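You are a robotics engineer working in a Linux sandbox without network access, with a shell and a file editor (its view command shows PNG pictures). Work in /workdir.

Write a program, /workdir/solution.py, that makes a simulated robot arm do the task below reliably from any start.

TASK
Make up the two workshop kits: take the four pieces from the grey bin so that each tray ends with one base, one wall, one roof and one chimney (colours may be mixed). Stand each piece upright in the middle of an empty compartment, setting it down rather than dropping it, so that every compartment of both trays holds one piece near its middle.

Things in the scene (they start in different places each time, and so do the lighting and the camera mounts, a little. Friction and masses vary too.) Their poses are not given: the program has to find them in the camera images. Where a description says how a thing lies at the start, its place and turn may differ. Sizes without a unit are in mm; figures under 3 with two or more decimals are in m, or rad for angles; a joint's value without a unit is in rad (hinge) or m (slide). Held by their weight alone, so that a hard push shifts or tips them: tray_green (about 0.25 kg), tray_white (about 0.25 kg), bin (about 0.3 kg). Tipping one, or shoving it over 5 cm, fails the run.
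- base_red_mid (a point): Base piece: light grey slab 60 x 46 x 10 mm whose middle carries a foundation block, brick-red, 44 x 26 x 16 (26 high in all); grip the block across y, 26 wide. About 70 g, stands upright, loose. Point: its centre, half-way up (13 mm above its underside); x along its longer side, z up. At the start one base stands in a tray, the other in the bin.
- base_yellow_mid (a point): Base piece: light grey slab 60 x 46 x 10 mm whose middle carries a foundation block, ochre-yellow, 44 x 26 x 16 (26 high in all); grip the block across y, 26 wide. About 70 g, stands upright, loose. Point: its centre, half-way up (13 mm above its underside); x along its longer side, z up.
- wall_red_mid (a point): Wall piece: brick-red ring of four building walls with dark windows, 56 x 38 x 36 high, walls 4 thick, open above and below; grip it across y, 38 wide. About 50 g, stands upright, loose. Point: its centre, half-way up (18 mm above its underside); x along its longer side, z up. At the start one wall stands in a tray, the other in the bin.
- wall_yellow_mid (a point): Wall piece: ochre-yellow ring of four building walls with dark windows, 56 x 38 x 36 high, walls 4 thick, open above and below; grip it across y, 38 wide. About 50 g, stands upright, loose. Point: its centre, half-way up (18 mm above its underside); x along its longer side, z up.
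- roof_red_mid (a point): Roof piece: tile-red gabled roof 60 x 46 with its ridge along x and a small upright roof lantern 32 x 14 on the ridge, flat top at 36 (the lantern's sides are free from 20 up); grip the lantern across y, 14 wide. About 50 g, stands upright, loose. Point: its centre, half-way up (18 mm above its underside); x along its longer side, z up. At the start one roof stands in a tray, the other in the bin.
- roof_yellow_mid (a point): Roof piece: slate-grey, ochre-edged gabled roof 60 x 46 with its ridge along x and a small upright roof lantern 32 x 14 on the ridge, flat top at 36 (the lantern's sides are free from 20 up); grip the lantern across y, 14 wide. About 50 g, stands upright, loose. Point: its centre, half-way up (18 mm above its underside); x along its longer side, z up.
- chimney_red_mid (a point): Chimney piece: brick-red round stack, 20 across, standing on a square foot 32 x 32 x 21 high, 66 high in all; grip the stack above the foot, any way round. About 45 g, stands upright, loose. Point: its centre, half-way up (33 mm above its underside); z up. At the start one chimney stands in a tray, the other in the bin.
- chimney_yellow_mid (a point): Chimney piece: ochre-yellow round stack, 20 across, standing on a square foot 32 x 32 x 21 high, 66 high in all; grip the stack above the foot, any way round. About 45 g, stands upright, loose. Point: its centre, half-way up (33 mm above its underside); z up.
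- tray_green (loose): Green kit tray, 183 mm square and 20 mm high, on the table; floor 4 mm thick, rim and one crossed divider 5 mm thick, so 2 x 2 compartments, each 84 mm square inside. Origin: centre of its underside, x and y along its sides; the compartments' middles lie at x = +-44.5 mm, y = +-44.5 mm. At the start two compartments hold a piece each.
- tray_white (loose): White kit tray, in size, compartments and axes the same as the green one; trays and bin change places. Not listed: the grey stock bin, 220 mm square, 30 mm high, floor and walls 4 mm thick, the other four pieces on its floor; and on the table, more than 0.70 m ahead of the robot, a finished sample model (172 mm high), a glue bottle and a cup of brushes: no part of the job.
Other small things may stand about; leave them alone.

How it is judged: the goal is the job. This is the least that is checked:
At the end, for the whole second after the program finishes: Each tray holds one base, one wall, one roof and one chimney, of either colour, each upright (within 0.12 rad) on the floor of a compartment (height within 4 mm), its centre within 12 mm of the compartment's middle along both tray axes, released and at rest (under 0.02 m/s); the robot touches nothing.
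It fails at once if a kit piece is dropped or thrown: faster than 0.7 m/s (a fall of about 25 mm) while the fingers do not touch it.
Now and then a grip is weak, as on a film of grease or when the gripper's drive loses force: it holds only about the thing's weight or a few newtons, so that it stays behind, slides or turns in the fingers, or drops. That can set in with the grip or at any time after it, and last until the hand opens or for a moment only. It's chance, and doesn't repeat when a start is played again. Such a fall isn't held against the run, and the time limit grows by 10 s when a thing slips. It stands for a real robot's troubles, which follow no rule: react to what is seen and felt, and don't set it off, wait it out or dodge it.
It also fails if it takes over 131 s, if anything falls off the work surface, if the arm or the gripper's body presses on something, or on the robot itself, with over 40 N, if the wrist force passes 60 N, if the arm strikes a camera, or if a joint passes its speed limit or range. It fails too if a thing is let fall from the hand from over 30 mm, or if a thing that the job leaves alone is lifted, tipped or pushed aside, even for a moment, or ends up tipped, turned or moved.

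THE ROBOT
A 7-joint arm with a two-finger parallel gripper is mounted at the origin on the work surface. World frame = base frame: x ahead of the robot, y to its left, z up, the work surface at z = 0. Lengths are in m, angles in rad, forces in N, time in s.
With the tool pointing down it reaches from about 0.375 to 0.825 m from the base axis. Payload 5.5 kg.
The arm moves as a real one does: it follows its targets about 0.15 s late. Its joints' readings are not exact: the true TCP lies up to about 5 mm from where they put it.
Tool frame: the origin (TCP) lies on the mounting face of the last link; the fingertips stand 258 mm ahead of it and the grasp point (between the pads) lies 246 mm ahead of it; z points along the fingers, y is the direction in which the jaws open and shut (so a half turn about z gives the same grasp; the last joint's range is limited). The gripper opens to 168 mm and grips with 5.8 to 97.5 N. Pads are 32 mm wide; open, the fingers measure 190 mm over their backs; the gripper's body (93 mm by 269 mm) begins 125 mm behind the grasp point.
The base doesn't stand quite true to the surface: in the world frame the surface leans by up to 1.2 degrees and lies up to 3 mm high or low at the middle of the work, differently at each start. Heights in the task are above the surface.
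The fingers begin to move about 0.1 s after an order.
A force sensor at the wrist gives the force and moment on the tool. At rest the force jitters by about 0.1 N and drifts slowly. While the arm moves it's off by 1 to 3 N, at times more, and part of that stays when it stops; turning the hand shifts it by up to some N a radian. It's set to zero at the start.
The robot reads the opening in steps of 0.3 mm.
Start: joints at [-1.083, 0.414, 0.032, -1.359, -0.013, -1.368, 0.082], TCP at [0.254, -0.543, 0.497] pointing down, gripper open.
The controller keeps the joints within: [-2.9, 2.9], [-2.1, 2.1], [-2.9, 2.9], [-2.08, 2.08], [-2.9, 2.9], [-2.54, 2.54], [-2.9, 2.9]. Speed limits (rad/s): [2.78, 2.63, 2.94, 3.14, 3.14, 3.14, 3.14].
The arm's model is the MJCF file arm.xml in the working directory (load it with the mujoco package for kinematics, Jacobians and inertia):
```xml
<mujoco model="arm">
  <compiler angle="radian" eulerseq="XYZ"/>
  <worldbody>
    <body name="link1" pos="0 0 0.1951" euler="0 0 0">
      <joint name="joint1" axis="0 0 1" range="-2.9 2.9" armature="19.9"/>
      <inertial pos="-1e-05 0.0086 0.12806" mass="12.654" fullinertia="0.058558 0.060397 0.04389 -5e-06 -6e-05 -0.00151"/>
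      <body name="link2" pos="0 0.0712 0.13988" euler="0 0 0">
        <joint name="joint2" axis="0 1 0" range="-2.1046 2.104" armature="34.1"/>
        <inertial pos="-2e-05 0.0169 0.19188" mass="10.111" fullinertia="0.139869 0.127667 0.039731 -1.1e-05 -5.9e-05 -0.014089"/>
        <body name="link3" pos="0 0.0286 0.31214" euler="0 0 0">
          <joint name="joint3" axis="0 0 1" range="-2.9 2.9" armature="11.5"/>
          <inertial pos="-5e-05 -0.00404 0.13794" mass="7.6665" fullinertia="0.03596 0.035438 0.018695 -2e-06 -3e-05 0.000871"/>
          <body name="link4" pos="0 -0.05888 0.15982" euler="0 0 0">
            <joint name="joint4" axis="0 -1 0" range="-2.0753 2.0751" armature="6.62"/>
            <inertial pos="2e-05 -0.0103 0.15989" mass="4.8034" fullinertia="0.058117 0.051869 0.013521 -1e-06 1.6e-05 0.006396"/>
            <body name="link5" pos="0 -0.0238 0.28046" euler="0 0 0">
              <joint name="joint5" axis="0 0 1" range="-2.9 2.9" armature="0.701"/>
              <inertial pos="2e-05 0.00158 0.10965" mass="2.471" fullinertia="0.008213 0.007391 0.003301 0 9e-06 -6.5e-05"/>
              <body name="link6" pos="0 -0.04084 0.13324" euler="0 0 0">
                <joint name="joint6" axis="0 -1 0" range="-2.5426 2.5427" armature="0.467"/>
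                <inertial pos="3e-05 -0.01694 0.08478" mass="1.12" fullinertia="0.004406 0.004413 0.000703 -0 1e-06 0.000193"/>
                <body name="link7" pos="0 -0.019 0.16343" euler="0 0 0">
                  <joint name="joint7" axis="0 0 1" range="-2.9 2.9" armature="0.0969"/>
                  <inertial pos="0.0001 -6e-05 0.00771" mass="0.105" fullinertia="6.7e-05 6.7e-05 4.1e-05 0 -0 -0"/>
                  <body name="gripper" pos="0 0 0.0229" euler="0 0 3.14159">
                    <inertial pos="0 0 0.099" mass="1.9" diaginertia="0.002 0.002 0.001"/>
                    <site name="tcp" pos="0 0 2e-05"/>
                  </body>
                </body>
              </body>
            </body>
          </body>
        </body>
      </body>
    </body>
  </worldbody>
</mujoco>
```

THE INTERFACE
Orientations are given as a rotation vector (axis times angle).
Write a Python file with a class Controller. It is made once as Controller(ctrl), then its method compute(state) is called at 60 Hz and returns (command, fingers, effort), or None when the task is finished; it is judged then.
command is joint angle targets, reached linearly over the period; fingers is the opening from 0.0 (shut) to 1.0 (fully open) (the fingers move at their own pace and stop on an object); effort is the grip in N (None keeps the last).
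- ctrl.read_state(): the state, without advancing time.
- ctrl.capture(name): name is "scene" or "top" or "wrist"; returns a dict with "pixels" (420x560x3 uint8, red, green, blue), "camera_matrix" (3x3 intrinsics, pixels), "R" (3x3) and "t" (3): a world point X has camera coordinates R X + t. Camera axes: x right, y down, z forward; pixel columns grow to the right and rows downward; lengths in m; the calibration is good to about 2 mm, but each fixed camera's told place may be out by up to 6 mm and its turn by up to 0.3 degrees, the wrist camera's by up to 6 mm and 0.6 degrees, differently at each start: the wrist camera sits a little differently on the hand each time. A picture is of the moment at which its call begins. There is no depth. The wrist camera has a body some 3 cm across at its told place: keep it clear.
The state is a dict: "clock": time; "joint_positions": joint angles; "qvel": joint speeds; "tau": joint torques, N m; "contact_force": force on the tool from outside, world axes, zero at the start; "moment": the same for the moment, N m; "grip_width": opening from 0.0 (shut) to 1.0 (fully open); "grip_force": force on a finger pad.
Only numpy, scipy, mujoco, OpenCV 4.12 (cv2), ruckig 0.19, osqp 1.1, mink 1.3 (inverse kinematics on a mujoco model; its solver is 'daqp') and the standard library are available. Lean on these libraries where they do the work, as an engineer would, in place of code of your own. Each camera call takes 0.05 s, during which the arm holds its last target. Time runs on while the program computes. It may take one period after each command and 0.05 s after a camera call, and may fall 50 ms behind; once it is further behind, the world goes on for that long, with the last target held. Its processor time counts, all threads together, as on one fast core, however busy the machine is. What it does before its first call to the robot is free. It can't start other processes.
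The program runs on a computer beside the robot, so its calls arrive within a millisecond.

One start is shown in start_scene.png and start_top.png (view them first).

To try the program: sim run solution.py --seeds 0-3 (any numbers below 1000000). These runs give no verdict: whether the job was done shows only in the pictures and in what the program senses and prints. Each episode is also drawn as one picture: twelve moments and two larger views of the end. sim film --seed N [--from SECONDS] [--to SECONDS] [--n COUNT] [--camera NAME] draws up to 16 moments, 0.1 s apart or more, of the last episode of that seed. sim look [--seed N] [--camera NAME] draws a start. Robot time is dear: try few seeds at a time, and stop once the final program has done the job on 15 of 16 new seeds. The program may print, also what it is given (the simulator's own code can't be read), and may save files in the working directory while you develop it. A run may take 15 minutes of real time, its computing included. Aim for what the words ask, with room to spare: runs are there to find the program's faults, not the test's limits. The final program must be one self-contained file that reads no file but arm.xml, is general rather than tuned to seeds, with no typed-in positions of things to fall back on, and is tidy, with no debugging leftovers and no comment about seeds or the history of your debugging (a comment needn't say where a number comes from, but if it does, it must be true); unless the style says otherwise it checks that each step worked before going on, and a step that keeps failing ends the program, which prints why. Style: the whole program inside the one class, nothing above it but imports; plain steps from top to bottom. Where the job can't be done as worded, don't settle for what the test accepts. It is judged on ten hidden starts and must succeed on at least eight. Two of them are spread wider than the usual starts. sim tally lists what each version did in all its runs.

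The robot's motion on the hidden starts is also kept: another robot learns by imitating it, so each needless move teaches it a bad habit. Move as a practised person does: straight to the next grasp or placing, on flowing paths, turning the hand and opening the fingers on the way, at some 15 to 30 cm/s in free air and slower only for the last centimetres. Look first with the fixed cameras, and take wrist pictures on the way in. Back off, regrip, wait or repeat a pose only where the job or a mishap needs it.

View /workdir/start_scene.png

View /workdir/start_top.png

```bash
cd /workdir; ls -la; sim --help; sim run --help; sim look --help; sim film --help; nproc; python -V
```

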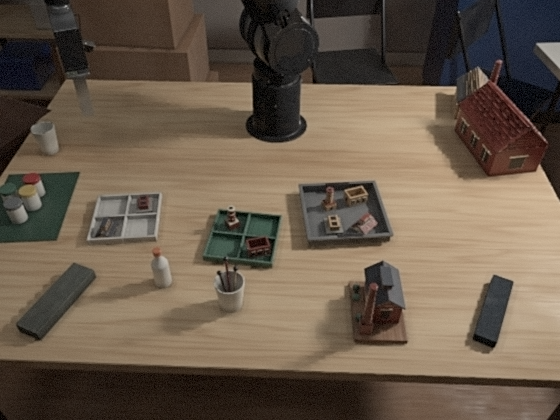

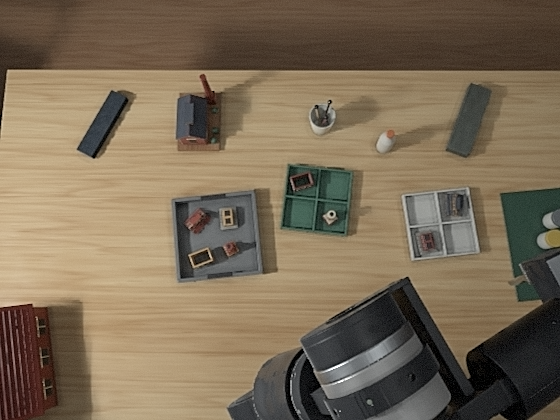

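```text
total 696
drwxr-xr-x  3 agent agent   4096 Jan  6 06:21 .
drwxr-xr-x 23 root  root    4096 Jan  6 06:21 ..
-rw-r--r--  1 agent agent   2420 Jan  1  1970 arm.xml
drwxr-xr-x  2 agent agent   4096 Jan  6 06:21 pics
-rw-r--r--  1 agent agent 350057 Jan  1  1970 start_scene.png
-rw-r--r--  1 agent agent 343378 Jan  1  1970 start_top.png
usage: sim [-h] {run,look,film,tally} ...

positional arguments:
  {run,look,film,tally}

options:
  -h, --help            show this help message and exit
usage: sim run [-h] [--seeds SEEDS] [--film] program

positional arguments:
  program

options:
  -h, --help     show this help message and exit
  --seeds SEEDS
  --film
usage: sim look [-h] [--seed SEED] [--camera CAMERA]

options:
  -h, --help       show this help message and exit
  --seed SEED
  --camera CAMERA
usage: sim film [-h] [--seed SEED] [--from START] [--to STOP] [--n N]
                [--camera CAMERA]

options:
  -h, --help       show this help message and exit
  --seed SEED
  --from START
  --to STOP
  --n N
  --camera CAMERA
4
Python 3.13.15
```

```bash
cd /workdir; for s in 1 2 3; do sim look --seed $s; done; sim look --seed 1 --camera wrist; sim look --seed 1 --camera top;  ls -la pics; python -c "import matplotlib, PIL" ; pip list 2>/dev/null
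```

```text
picture: /workdir/pics/look_1.png
picture: /workdir/pics/look_2.png
picture: /workdir/pics/look_3.png
picture: /workdir/pics/look_4.png
picture: /workdir/pics/look_5.png
total 1688
drwxr-xr-x 2 agent agent   4096 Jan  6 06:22 .
drwxr-xr-x 3 agent agent   4096 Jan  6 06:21 ..
-rw-r--r-- 1 agent agent 333869 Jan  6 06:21 look_1.png
-rw-r--r-- 1 agent agent 351432 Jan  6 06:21 look_2.png
-rw-r--r-- 1 agent agent 350706 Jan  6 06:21 look_3.png
-rw-r--r-- 1 agent agent 339708 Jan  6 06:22 look_4.png
-rw-r--r-- 1 agent agent 336011 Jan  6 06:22 look_5.png
Traceback (most recent call last):
  File "<string>", line 1, in <module>
    import matplotlib, PIL
ModuleNotFoundError: No module named 'matplotlib'
```

```bash
cd /workdir; python -c "
import cv2,numpy as np
a=[cv2.imread(f'pics/look_{i}.png') for i in range(1,6)]
print([x.shape for x in a])
a.append(a[0]*0)
cv2.imwrite('m.png',np.vstack([np.hstack(a[:3]),np.hstack(a[3:])]))
t=cv2.imread('start_top.png')
cv2.imwrite('m2.png',cv2.resize(t[140:300,150:500],None,fx=5,fy=5,interpolation=cv2.INTER_CUBIC))
"
```

View /workdir/m.png

View /workdir/m2.png

```text
[(420, 560, 3), (420, 560, 3), (420, 560, 3), (420, 560, 3), (420, 560, 3)]
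```

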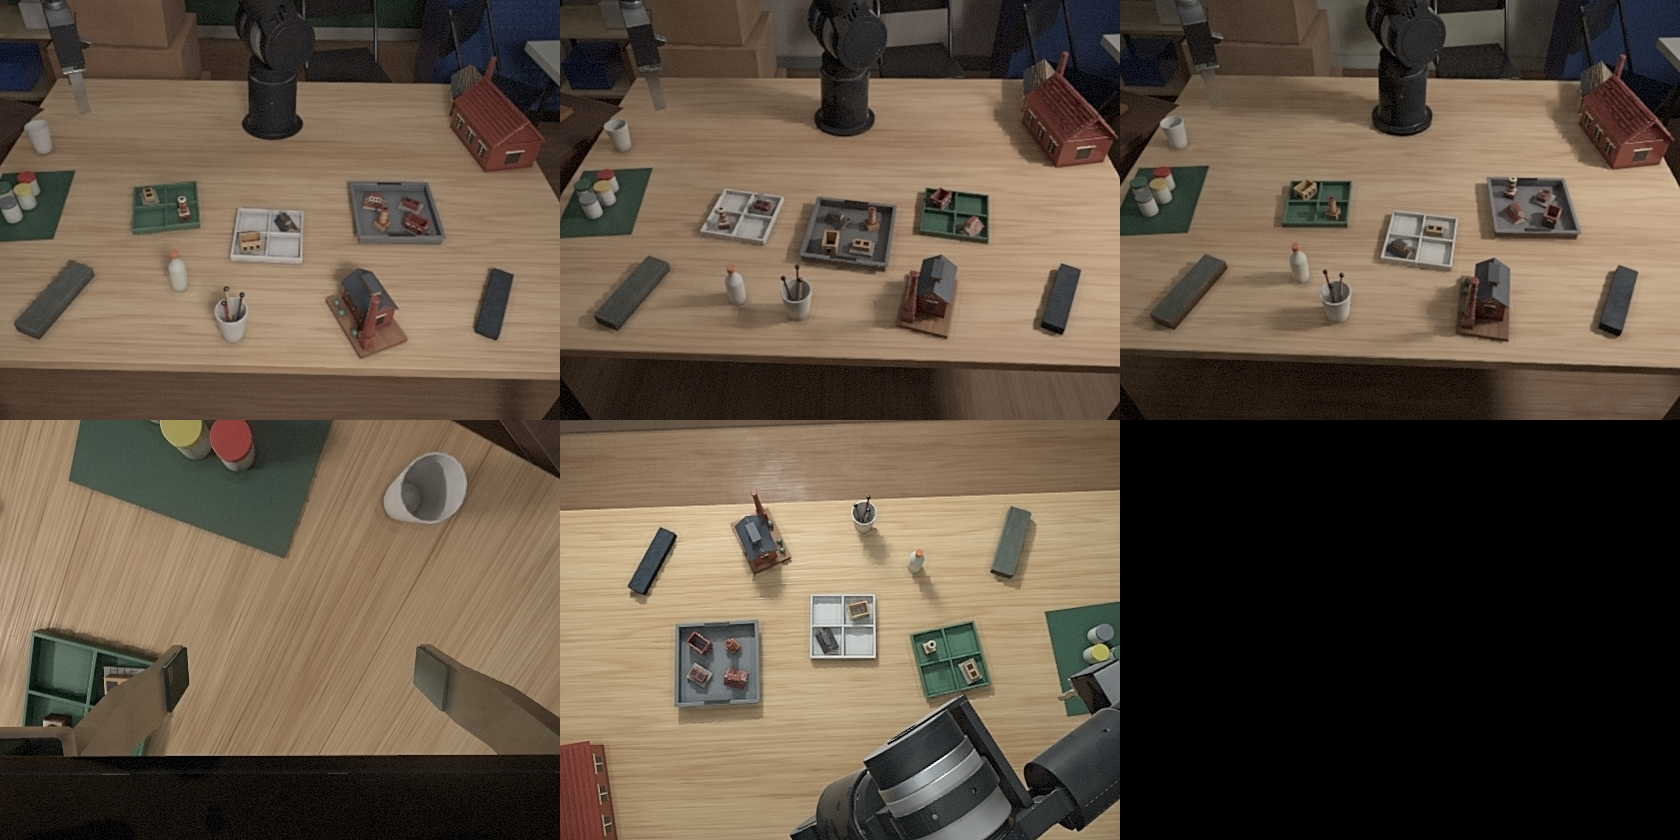

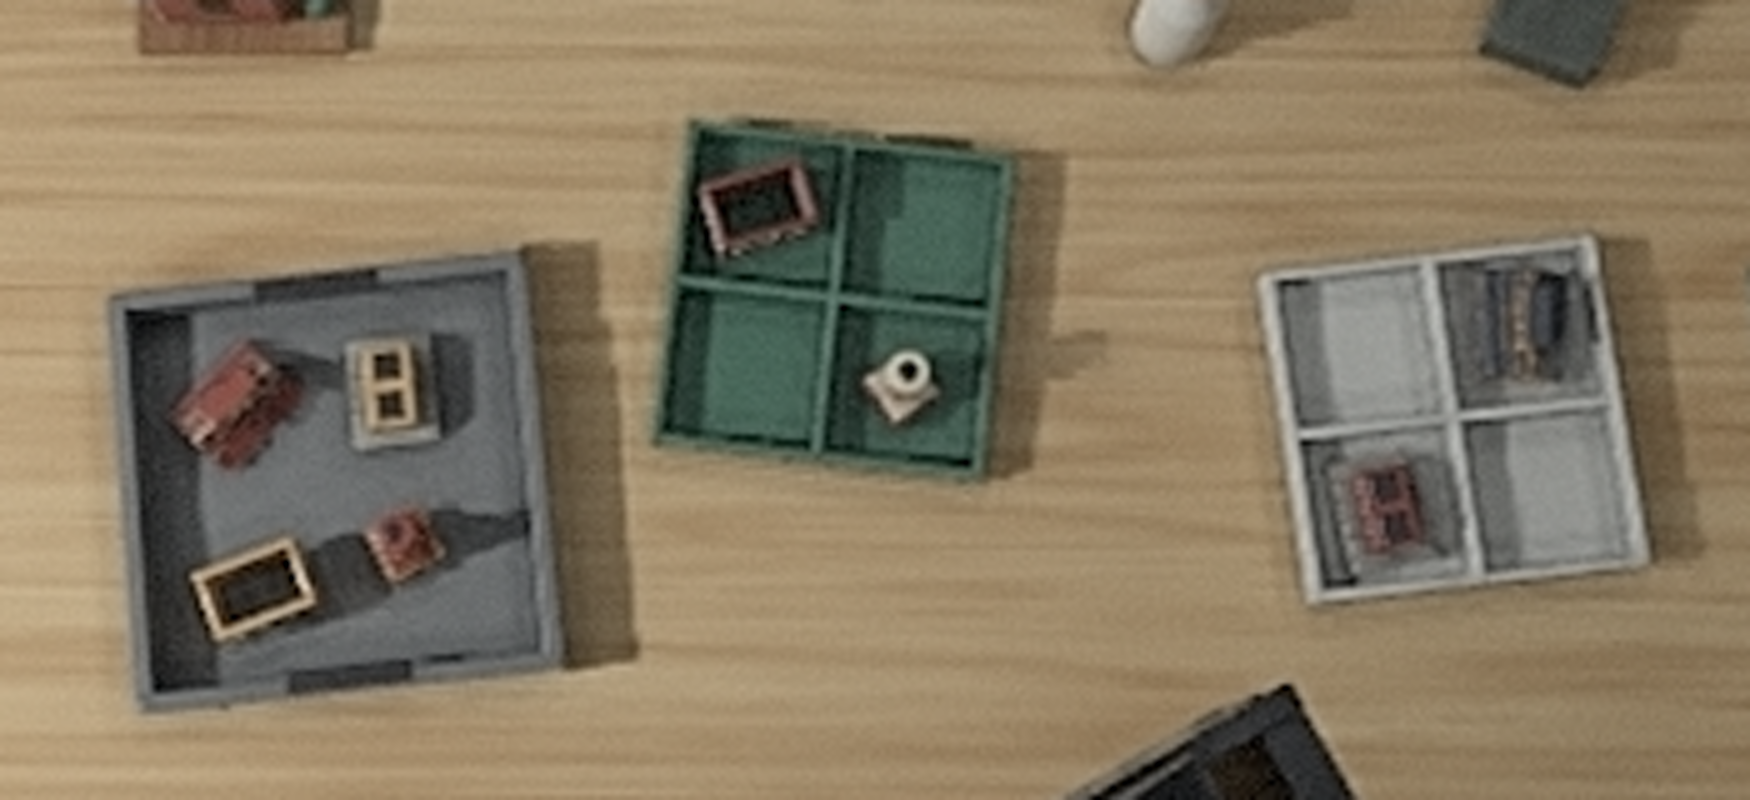

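```bash
cd /workdir; mkdir -p data; cat > grab.py <<'E'
import numpy as np, pickle, time
class Controller:
    def __init__(s, ctrl): s.c=ctrl
    def compute(s, st):
        d={n:s.c.capture(n) for n in ("top","scene","wrist")}
        d['state']=st
        import glob
        pickle.dump(d,open('/workdir/data/start_%02d.pkl'%len(glob.glob('/workdir/data/start_*')),'wb'))
        return None
E
time sim run grab.py --seeds 0-11; ls data; python -c "
import pickle,numpy as np,mujoco
np.set_printoptions(precision=4,suppress=True)
m=mujoco.MjModel.from_xml_path('arm.xml');D=mujoco.MjData(m)
for i in range(3):
  d=pickle.load(open('data/start_%02d.pkl'%i,'rb'))
  print(d['state'])
  for n in ('top','scene','wrist'):
    c=d[n];R=np.array(c['R']);print(n,c.keys(),c['camera_matrix'],R,-R.T@c['t'])
  D.qpos[:]=d['state']['joint_positions'];mujoco.mj_kinematics(m,D)
  Rt=D.site_xmat[0].reshape(3,3);print(Rt,D.site_xpos[0]);print('cam in tool',Rt.T@R.T,Rt.T@(-R.T@c['t']-D.site_xpos[0]))
"
```

```text
seed 0: ran (1.45 s)
  peaks (forces smoothed over 0.04 s; joint_speed as a share of its limit): {'wrist_N': 0.09, 'joint_speed': 0.0}
seed 1: ran (1.45 s)
  peaks (forces smoothed over 0.04 s; joint_speed as a share of its limit): {'wrist_N': 0.03, 'joint_speed': 0.0}
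seed 2: ran (1.45 s)
  peaks (forces smoothed over 0.04 s; joint_speed as a share of its limit): {'wrist_N': 0.09, 'joint_speed': 0.0}
seed 3: ran (1.45 s)
  peaks (forces smoothed over 0.04 s; joint_speed as a share of its limit): {'wrist_N': 0.08, 'joint_speed': 0.0}
seed 4: ran (1.45 s)
  peaks (forces smoothed over 0.04 s; joint_speed as a share of its limit): {'wrist_N': 0.05, 'joint_speed': 0.0}
seed 5: ran (1.45 s)
  peaks (forces smoothed over 0.04 s; joint_speed as a share of its limit): {'wrist_N': 0.04, 'joint_speed': 0.0}
seed 6: ran (1.45 s)
  peaks (forces smoothed over 0.04 s; joint_speed as a share of its limit): {'wrist_N': 0.09, 'joint_speed': 0.0}
seed 7: ran (1.45 s)
  peaks (forces smoothed over 0.04 s; joint_speed as a share of its limit): {'wrist_N': 0.03, 'joint_speed': 0.0}
seed 8: ran (1.45 s)
  peaks (forces smoothed over 0.04 s; joint_speed as a share of its limit): {'wrist_N': 0.04, 'joint_speed': 0.0}
seed 9: ran (1.45 s)
  peaks (forces smoothed over 0.04 s; joint_speed as a share of its limit): {'wrist_N': 0.05, 'joint_speed': 0.0}
seed 10: ran (1.45 s)
  peaks (forces smoothed over 0.04 s; joint_speed as a share of its limit): {'wrist_N': 0.03, 'joint_speed': 0.0}
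seed 11: ran (1.45 s)
  peaks (forces smoothed over 0.04 s; joint_speed as a share of its limit): {'wrist_N': 0.07, 'joint_speed': 0.0}
12 run
start_00.pkl
start_01.pkl
start_02.pkl
start_03.pkl
start_04.pkl
start_05.pkl
start_06.pkl
start_07.pkl
start_08.pkl
start_09.pkl
start_10.pkl
start_11.pkl
{'clock': 0.0, 'joint_positions': array([-1.0835,  0.4146,  0.0321, -1.3598, -0.0131, -1.3684,  0.0815]), 'qvel': array([-0.0019, -0.0001,  0.0024,  0.002 ,  0.0013,  0.0015,  0.0011]), 'tau': array([  0.9531, -69.5407,  -3.0507,  29.1656,  -1.6409,   0.0663,
         0.0074]), 'contact_force': array([0., 0., 0.]), 'moment': array([ 0.0026, -0.006 ,  0.0018]), 'grip_force': 0.0, 'grip_width': 1.0002385496183206}
top dict_keys(['pixels', 'camera_matrix', 'R', 't']) [[541.0977   0.     285.042 ]
 [  0.     541.0977 212.191 ]
 [  0.       0.       1.    ]] [[-0.037  -0.9993 -0.0075]
 [-0.982   0.0378 -0.1853]
 [ 0.1854  0.0005 -0.9827]] [0.2592 0.0058 1.5088]
scene dict_keys(['pixels', 'camera_matrix', 'R', 't']) [[523.2098   0.     272.9063]
 [  0.     523.2098 214.1586]
 [  0.       0.       1.    ]] [[-0.0221  0.9997  0.0069]
 [ 0.6668  0.0199 -0.745 ]
 [-0.7449 -0.0118 -0.6671]] [1.5809 0.0323 0.9856]
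wrist dict_keys(['pixels', 'camera_matrix', 'R', 't']) [[337.8311   0.     276.4967]
 [  0.     337.8311 206.2436]
 [  0.       0.       1.    ]] [[-0.9062 -0.4228 -0.0005]
 [-0.4108  0.8803  0.2373]
 [-0.0999  0.2152 -0.9714]] [ 0.3101 -0.6121  0.4765]
[[ 0.424  -0.9057 -0.0004]
 [-0.9057 -0.424   0.0009]
 [-0.0009 -0.     -1.    ]] [ 0.2544 -0.5434  0.496 ]
cam in tool [[-0.0014 -0.9717 -0.2364]
 [ 1.     -0.0012 -0.0008]
 [ 0.0005 -0.2364  0.9717]] [ 0.0859 -0.0213  0.0194]
{'clock': 0.0, 'joint_positions': array([-1.0835,  0.4146,  0.0322, -1.3598, -0.0131, -1.3684,  0.0815]), 'qvel': array([ 0.0002,  0.0012, -0.0005, -0.0012, -0.0001, -0.0013, -0.0001]), 'tau': array([ -1.3161, -89.5813,  -4.2741,  29.0215,  -1.8559,  -0.0059,
         0.0092]), 'contact_force': array([0., 0., 0.]), 'moment': array([-0.0017, -0.0024, -0.0037]), 'grip_force': 0.0, 'grip_width': 1.0002385496183206}
top dict_keys(['pixels', 'camera_matrix', 'R', 't']) [[541.0977   0.     285.042 ]
 [  0.     541.0977 212.191 ]
 [  0.       0.       1.    ]] [[ 0.0232 -0.9997 -0.0086]
 [-0.9806 -0.0211 -0.1947]
 [ 0.1944  0.0129 -0.9808]] [ 0.2288 -0.0043  1.5024]
scene dict_keys(['pixels', 'camera_matrix', 'R', 't']) [[523.2098   0.     272.9063]
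 [  0.     523.2098 214.1586]
 [  0.       0.       1.    ]] [[-0.0445  0.999  -0.0012]
 [ 0.7017  0.0304 -0.7118]
 [-0.7111 -0.0325 -0.7024]] [1.5596 0.0374 1.047 ]
wrist dict_keys(['pixels', 'camera_matrix', 'R', 't']) [[337.8311   0.     276.4967]
 [  0.     337.8311 206.2436]
 [  0.       0.       1.    ]] [[-0.9062 -0.4228 -0.0005]
 [-0.4108  0.8803  0.2373]
 [-0.0999  0.2152 -0.9714]] [ 0.3102 -0.6121  0.4765]
[[ 0.424  -0.9057 -0.0003]
 [-0.9057 -0.424   0.0009]
 [-0.0009 -0.0001 -1.    ]] [ 0.2544 -0.5434  0.496 ]
cam in tool [[-0.0013 -0.9717 -0.2364]
 [ 1.     -0.0012 -0.0008]
 [ 0.0005 -0.2364  0.9717]] [ 0.0859 -0.0213  0.0194]
{'clock': 0.0, 'joint_positions': array([-1.0835,  0.4146,  0.0322, -1.3597, -0.0131, -1.3684,  0.0815]), 'qvel': array([ 0.0014,  0.0007,  0.0012, -0.0019,  0.0012,  0.0007,  0.0002]), 'tau': array([ -0.8499, -88.0702,  -3.8164,  35.5424,  -1.7988,   0.0836,
        -0.0014]), 'contact_force': array([0., 0., 0.]), 'moment': array([ 0.0007,  0.0034, -0.0019]), 'grip_force': 0.0, 'grip_width': 1.0002385496183206}
top dict_keys(['pixels', 'camera_matrix', 'R', 't']) [[541.0977   0.     285.042 ]
 [  0.     541.0977 212.191 ]
 [  0.       0.       1.    ]] [[ 0.0143 -0.9999  0.0088]
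 [-0.9792 -0.0158 -0.2024]
 [ 0.2025 -0.0057 -0.9793]] [0.2403 0.0002 1.5081]
scene dict_keys(['pixels', 'camera_matrix', 'R', 't']) [[523.2098   0.     272.9063]
 [  0.     523.2098 214.1586]
 [  0.       0.       1.    ]] [[-0.0473  0.9989 -0.0024]
 [ 0.6888  0.0309 -0.7243]
 [-0.7234 -0.036  -0.6895]] [1.5774 0.0445 1.031 ]
wrist dict_keys(['pixels', 'camera_matrix', 'R', 't']) [[337.8311   0.     276.4967]
 [  0.     337.8311 206.2436]
 [  0.       0.       1.    ]] [[-0.9062 -0.4228 -0.0005]
 [-0.4108  0.8803  0.2373]
 [-0.0999  0.2152 -0.9714]] [ 0.3102 -0.6121  0.4765]
[[ 0.4241 -0.9056 -0.0004]
 [-0.9056 -0.4241  0.0008]
 [-0.0009 -0.     -1.    ]] [ 0.2544 -0.5434  0.496 ]
cam in tool [[-0.0014 -0.9716 -0.2364]
 [ 1.     -0.0013 -0.0008]
 [ 0.0005 -0.2364  0.9717]] [ 0.0859 -0.0213  0.0194]

real	0m29.595s
user	0m0.085s
sys	0m0.021s
```

```bash
cd /workdir; python -c "
import cv2,numpy as np,pickle
a=[pickle.load(open('data/start_%02d.pkl'%i,'rb'))['top']['pixels'][80:340,:,::-1] for i in range(12)]
cv2.imwrite('m.png',np.vstack([np.hstack(a[i:i+3]) for i in range(0,12,3)]))
"
```

View /workdir/m.png

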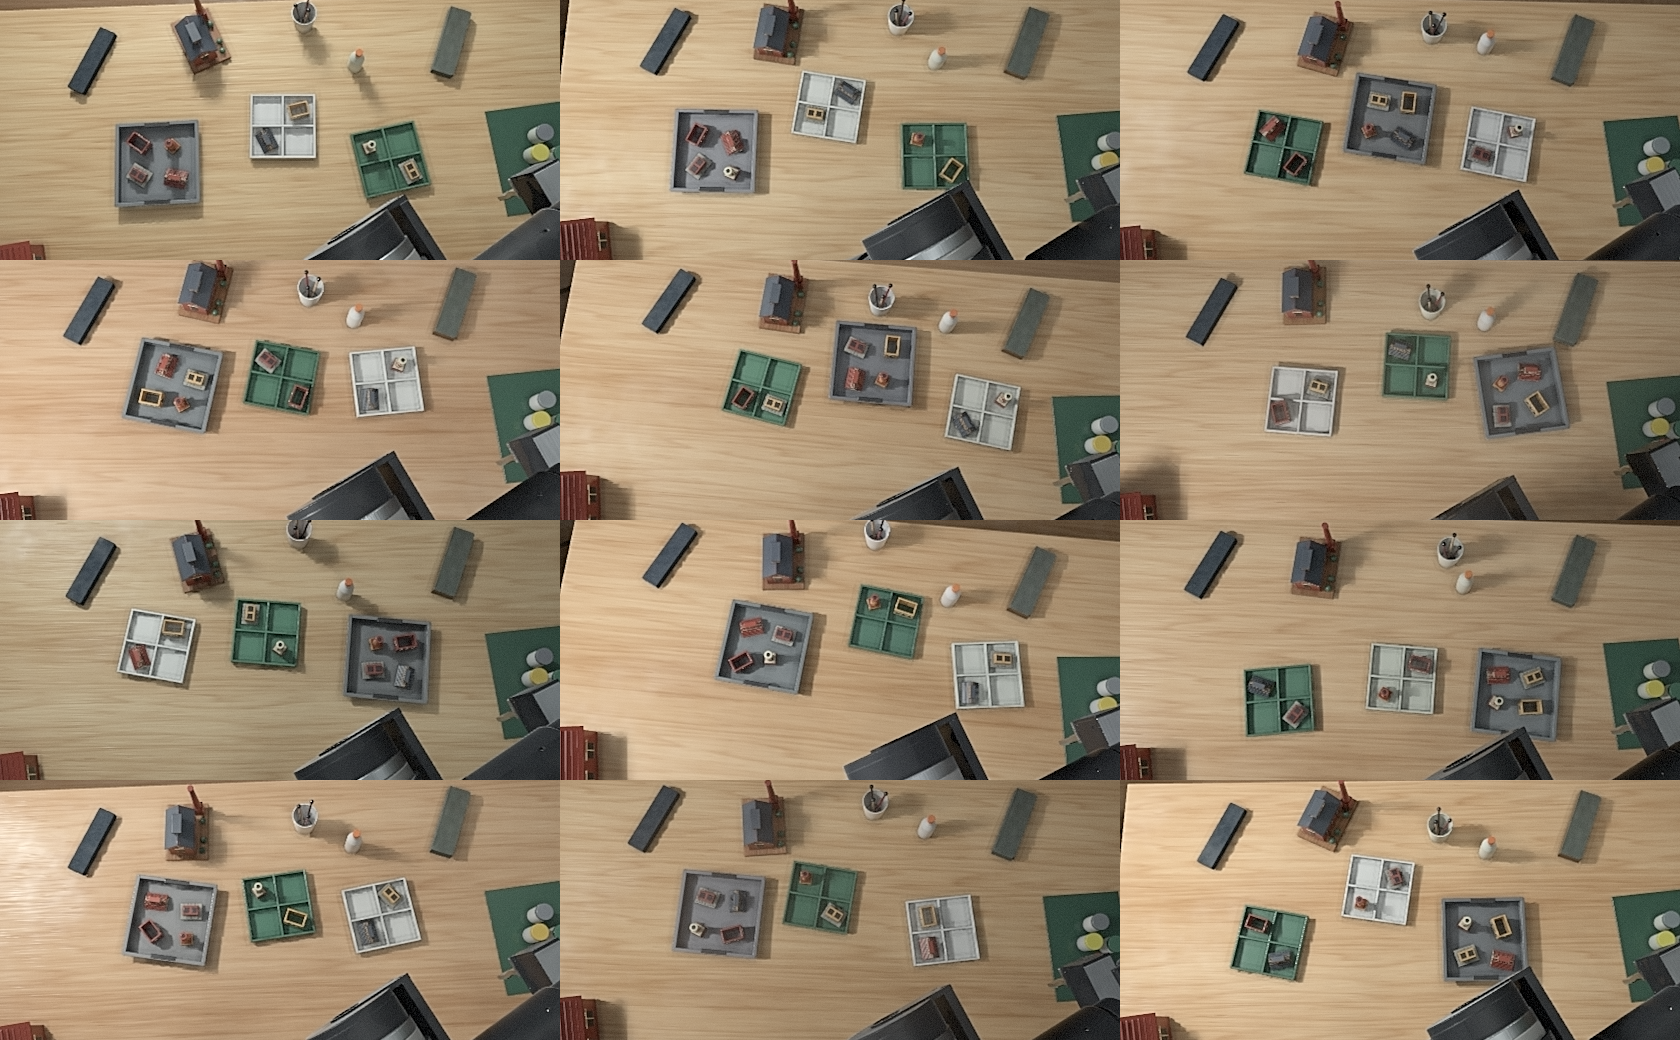

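```bash
cd /workdir; cat > survey.py <<'E'
import numpy as np, pickle, mujoco, cv2, os
from scipy.spatial.transform import Rotation as Rot
class Controller:
    def __init__(s, ctrl):
        s.c=ctrl; s.m=mujoco.MjModel.from_xml_path('arm.xml'); s.d=mujoco.MjData(s.m)
        s.g=s.run(); s.f=1.0; s.log=[]; s.pics=[]
    def compute(s, st):
        s.st=st
        try: next(s.g)
        except StopIteration:
            pickle.dump((s.pics,s.log),open('/workdir/data/survey_%06d.pkl'%(int(s.pics[0]['pixels'].sum())%1000000),'wb')); return None
        s.log.append((st,s.q.copy(),s.f))
        return s.q,s.f,20.
    def ik(s,p,yaw):
        Rd=Rot.from_euler('z',yaw).as_matrix()@np.diag([1,-1,-1.]); q=s.q.copy()
        for i in range(4):
            s.d.qpos[:]=q; mujoco.mj_kinematics(s.m,s.d); mujoco.mj_comPos(s.m,s.d)
            J=np.zeros((6,7)); mujoco.mj_jacSite(s.m,s.d,J[:3],J[3:],0)
            e=np.r_[p+[0,0,.258]-s.d.site_xpos[0],Rot.from_matrix(Rd@s.d.site_xmat[0].reshape(3,3).T).as_rotvec()]
            q[[0,1,3,4,5,6]]+=np.linalg.solve(J[:,[0,1,3,4,5,6]],e)
        return q
    def snap(s,n='wrist'):
        st=s.c.read_state(); c=s.c.capture(n); c['state']=st; c['name']=n; s.pics.append(c)
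    def go(s,p,T,shots=()):
        a=s.x.copy(); p=np.array(p); N=int(T*60)
        for i in range(1,N+1):
            u=i/N; u=u**3*(10-15*u+6*u*u); s.x=a+(p-a)*u; s.q=s.ik(s.x[:3],s.x[3]); yield
            if i in [int(k*N) for k in shots]: s.snap()
        for i in range(15): yield
        s.snap()
    def run(s):
        s.q=np.array(s.st['joint_positions'])
        for n in ('top','scene','wrist'): s.snap(n)
        s.x=np.array([.2544,-.5434,.238,np.arctan2(-.9057,.424)])
        im=s.pics[0]; K,R,t=im['camera_matrix'],im['R'],im['t']
        H=K@np.c_[R[:,:2],t+.02*R[:,2]]@np.array([[.003,0,.3],[0,.003,-.55],[0,0,1]])
        w=cv2.warpPerspective(im['pixels'],H,(150,367),flags=cv2.WARP_INVERSE_MAP|1).astype(np.float32)
        m=((w[...,0]-w[...,2])/(w.sum(2)+1)<.09)&(w.sum(2)>130)
        sc=cv2.blur(m.astype(np.float32),(62,62),borderType=cv2.BORDER_CONSTANT); P=[]
        for k in range(3):
            y,x=np.unravel_index(sc.argmax(),sc.shape); P.append((.3+.003*x,-.55+.003*y)); cv2.circle(sc,(int(x),int(y)),65,0,-1)
        P.sort(key=lambda p:p[1]); print(P)
        for k,(x,y) in enumerate(P):
            yield from s.go([x-.05,y,.16,[-.6,0,.6][k]],2.0,(.5,.7))
            s.f=[1,.4,.3][k]
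            yield from s.go([x-.04,y,.10,[-.3,.4,1.2][k]],.8)
        s.snap('top'); s.snap('scene')
E
time sim run survey.py --seeds 0-3; ls data pics
```

```text
seed 0: ran (12.05 s)
  peaks (forces smoothed over 0.04 s; joint_speed as a share of its limit): {'wrist_N': 2.43, 'joint_speed': 0.41}
  printed:
    [(np.float64(0.5760000000000001), np.float64(-0.28600000000000003)), (np.float64(0.591), np.float64(-0.0010000000000000009)), (np.float64(0.5489999999999999), np.float64(0.2929999999999999))]
seed 1: ran (12.05 s)
  peaks (forces smoothed over 0.04 s; joint_speed as a share of its limit): {'wrist_N': 2.57, 'joint_speed': 0.42}
  printed:
    [(np.float64(0.45299999999999996), np.float64(-0.28)), (np.float64(0.5640000000000001), np.float64(0.014000000000000012)), (np.float64(0.444), np.float64(0.395))]
seed 2: ran (12.05 s)
  peaks (forces smoothed over 0.04 s; joint_speed as a share of its limit): {'wrist_N': 2.2, 'joint_speed': 0.42}
  printed:
    [(np.float64(0.522), np.float64(-0.268)), (np.float64(0.579), np.float64(0.03799999999999992)), (np.float64(0.501), np.float64(0.32899999999999996))]
seed 3: ran (12.05 s)
  peaks (forces smoothed over 0.04 s; joint_speed as a share of its limit): {'wrist_N': 2.25, 'joint_speed': 0.42}
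  printed:
    [(np.float64(0.46499999999999997), np.float64(-0.22900000000000004)), (np.float64(0.6), np.float64(0.06499999999999995)), (np.float64(0.438), np.float64(0.356))]
seed 0 drawn, picture: /workdir/pics/film_16_0.png
seed 1 drawn, picture: /workdir/pics/film_16_1.png
seed 2 drawn, picture: /workdir/pics/film_16_2.png
seed 3 drawn, picture: /workdir/pics/film_16_3.png
4 run
data:
start_00.pkl
start_01.pkl
start_02.pkl
start_03.pkl
start_04.pkl
start_05.pkl
start_06.pkl
start_07.pkl
start_08.pkl
start_09.pkl
start_10.pkl
start_11.pkl
survey_117287.pkl
survey_269392.pkl
survey_280118.pkl
survey_683850.pkl

pics:
film_16_0.png
film_16_1.png
film_16_2.png
film_16_3.png
look_1.png
look_2.png
look_3.png
look_4.png
look_5.png

real	0m47.787s
user	0m0.069s
sys	0m0.020s
```

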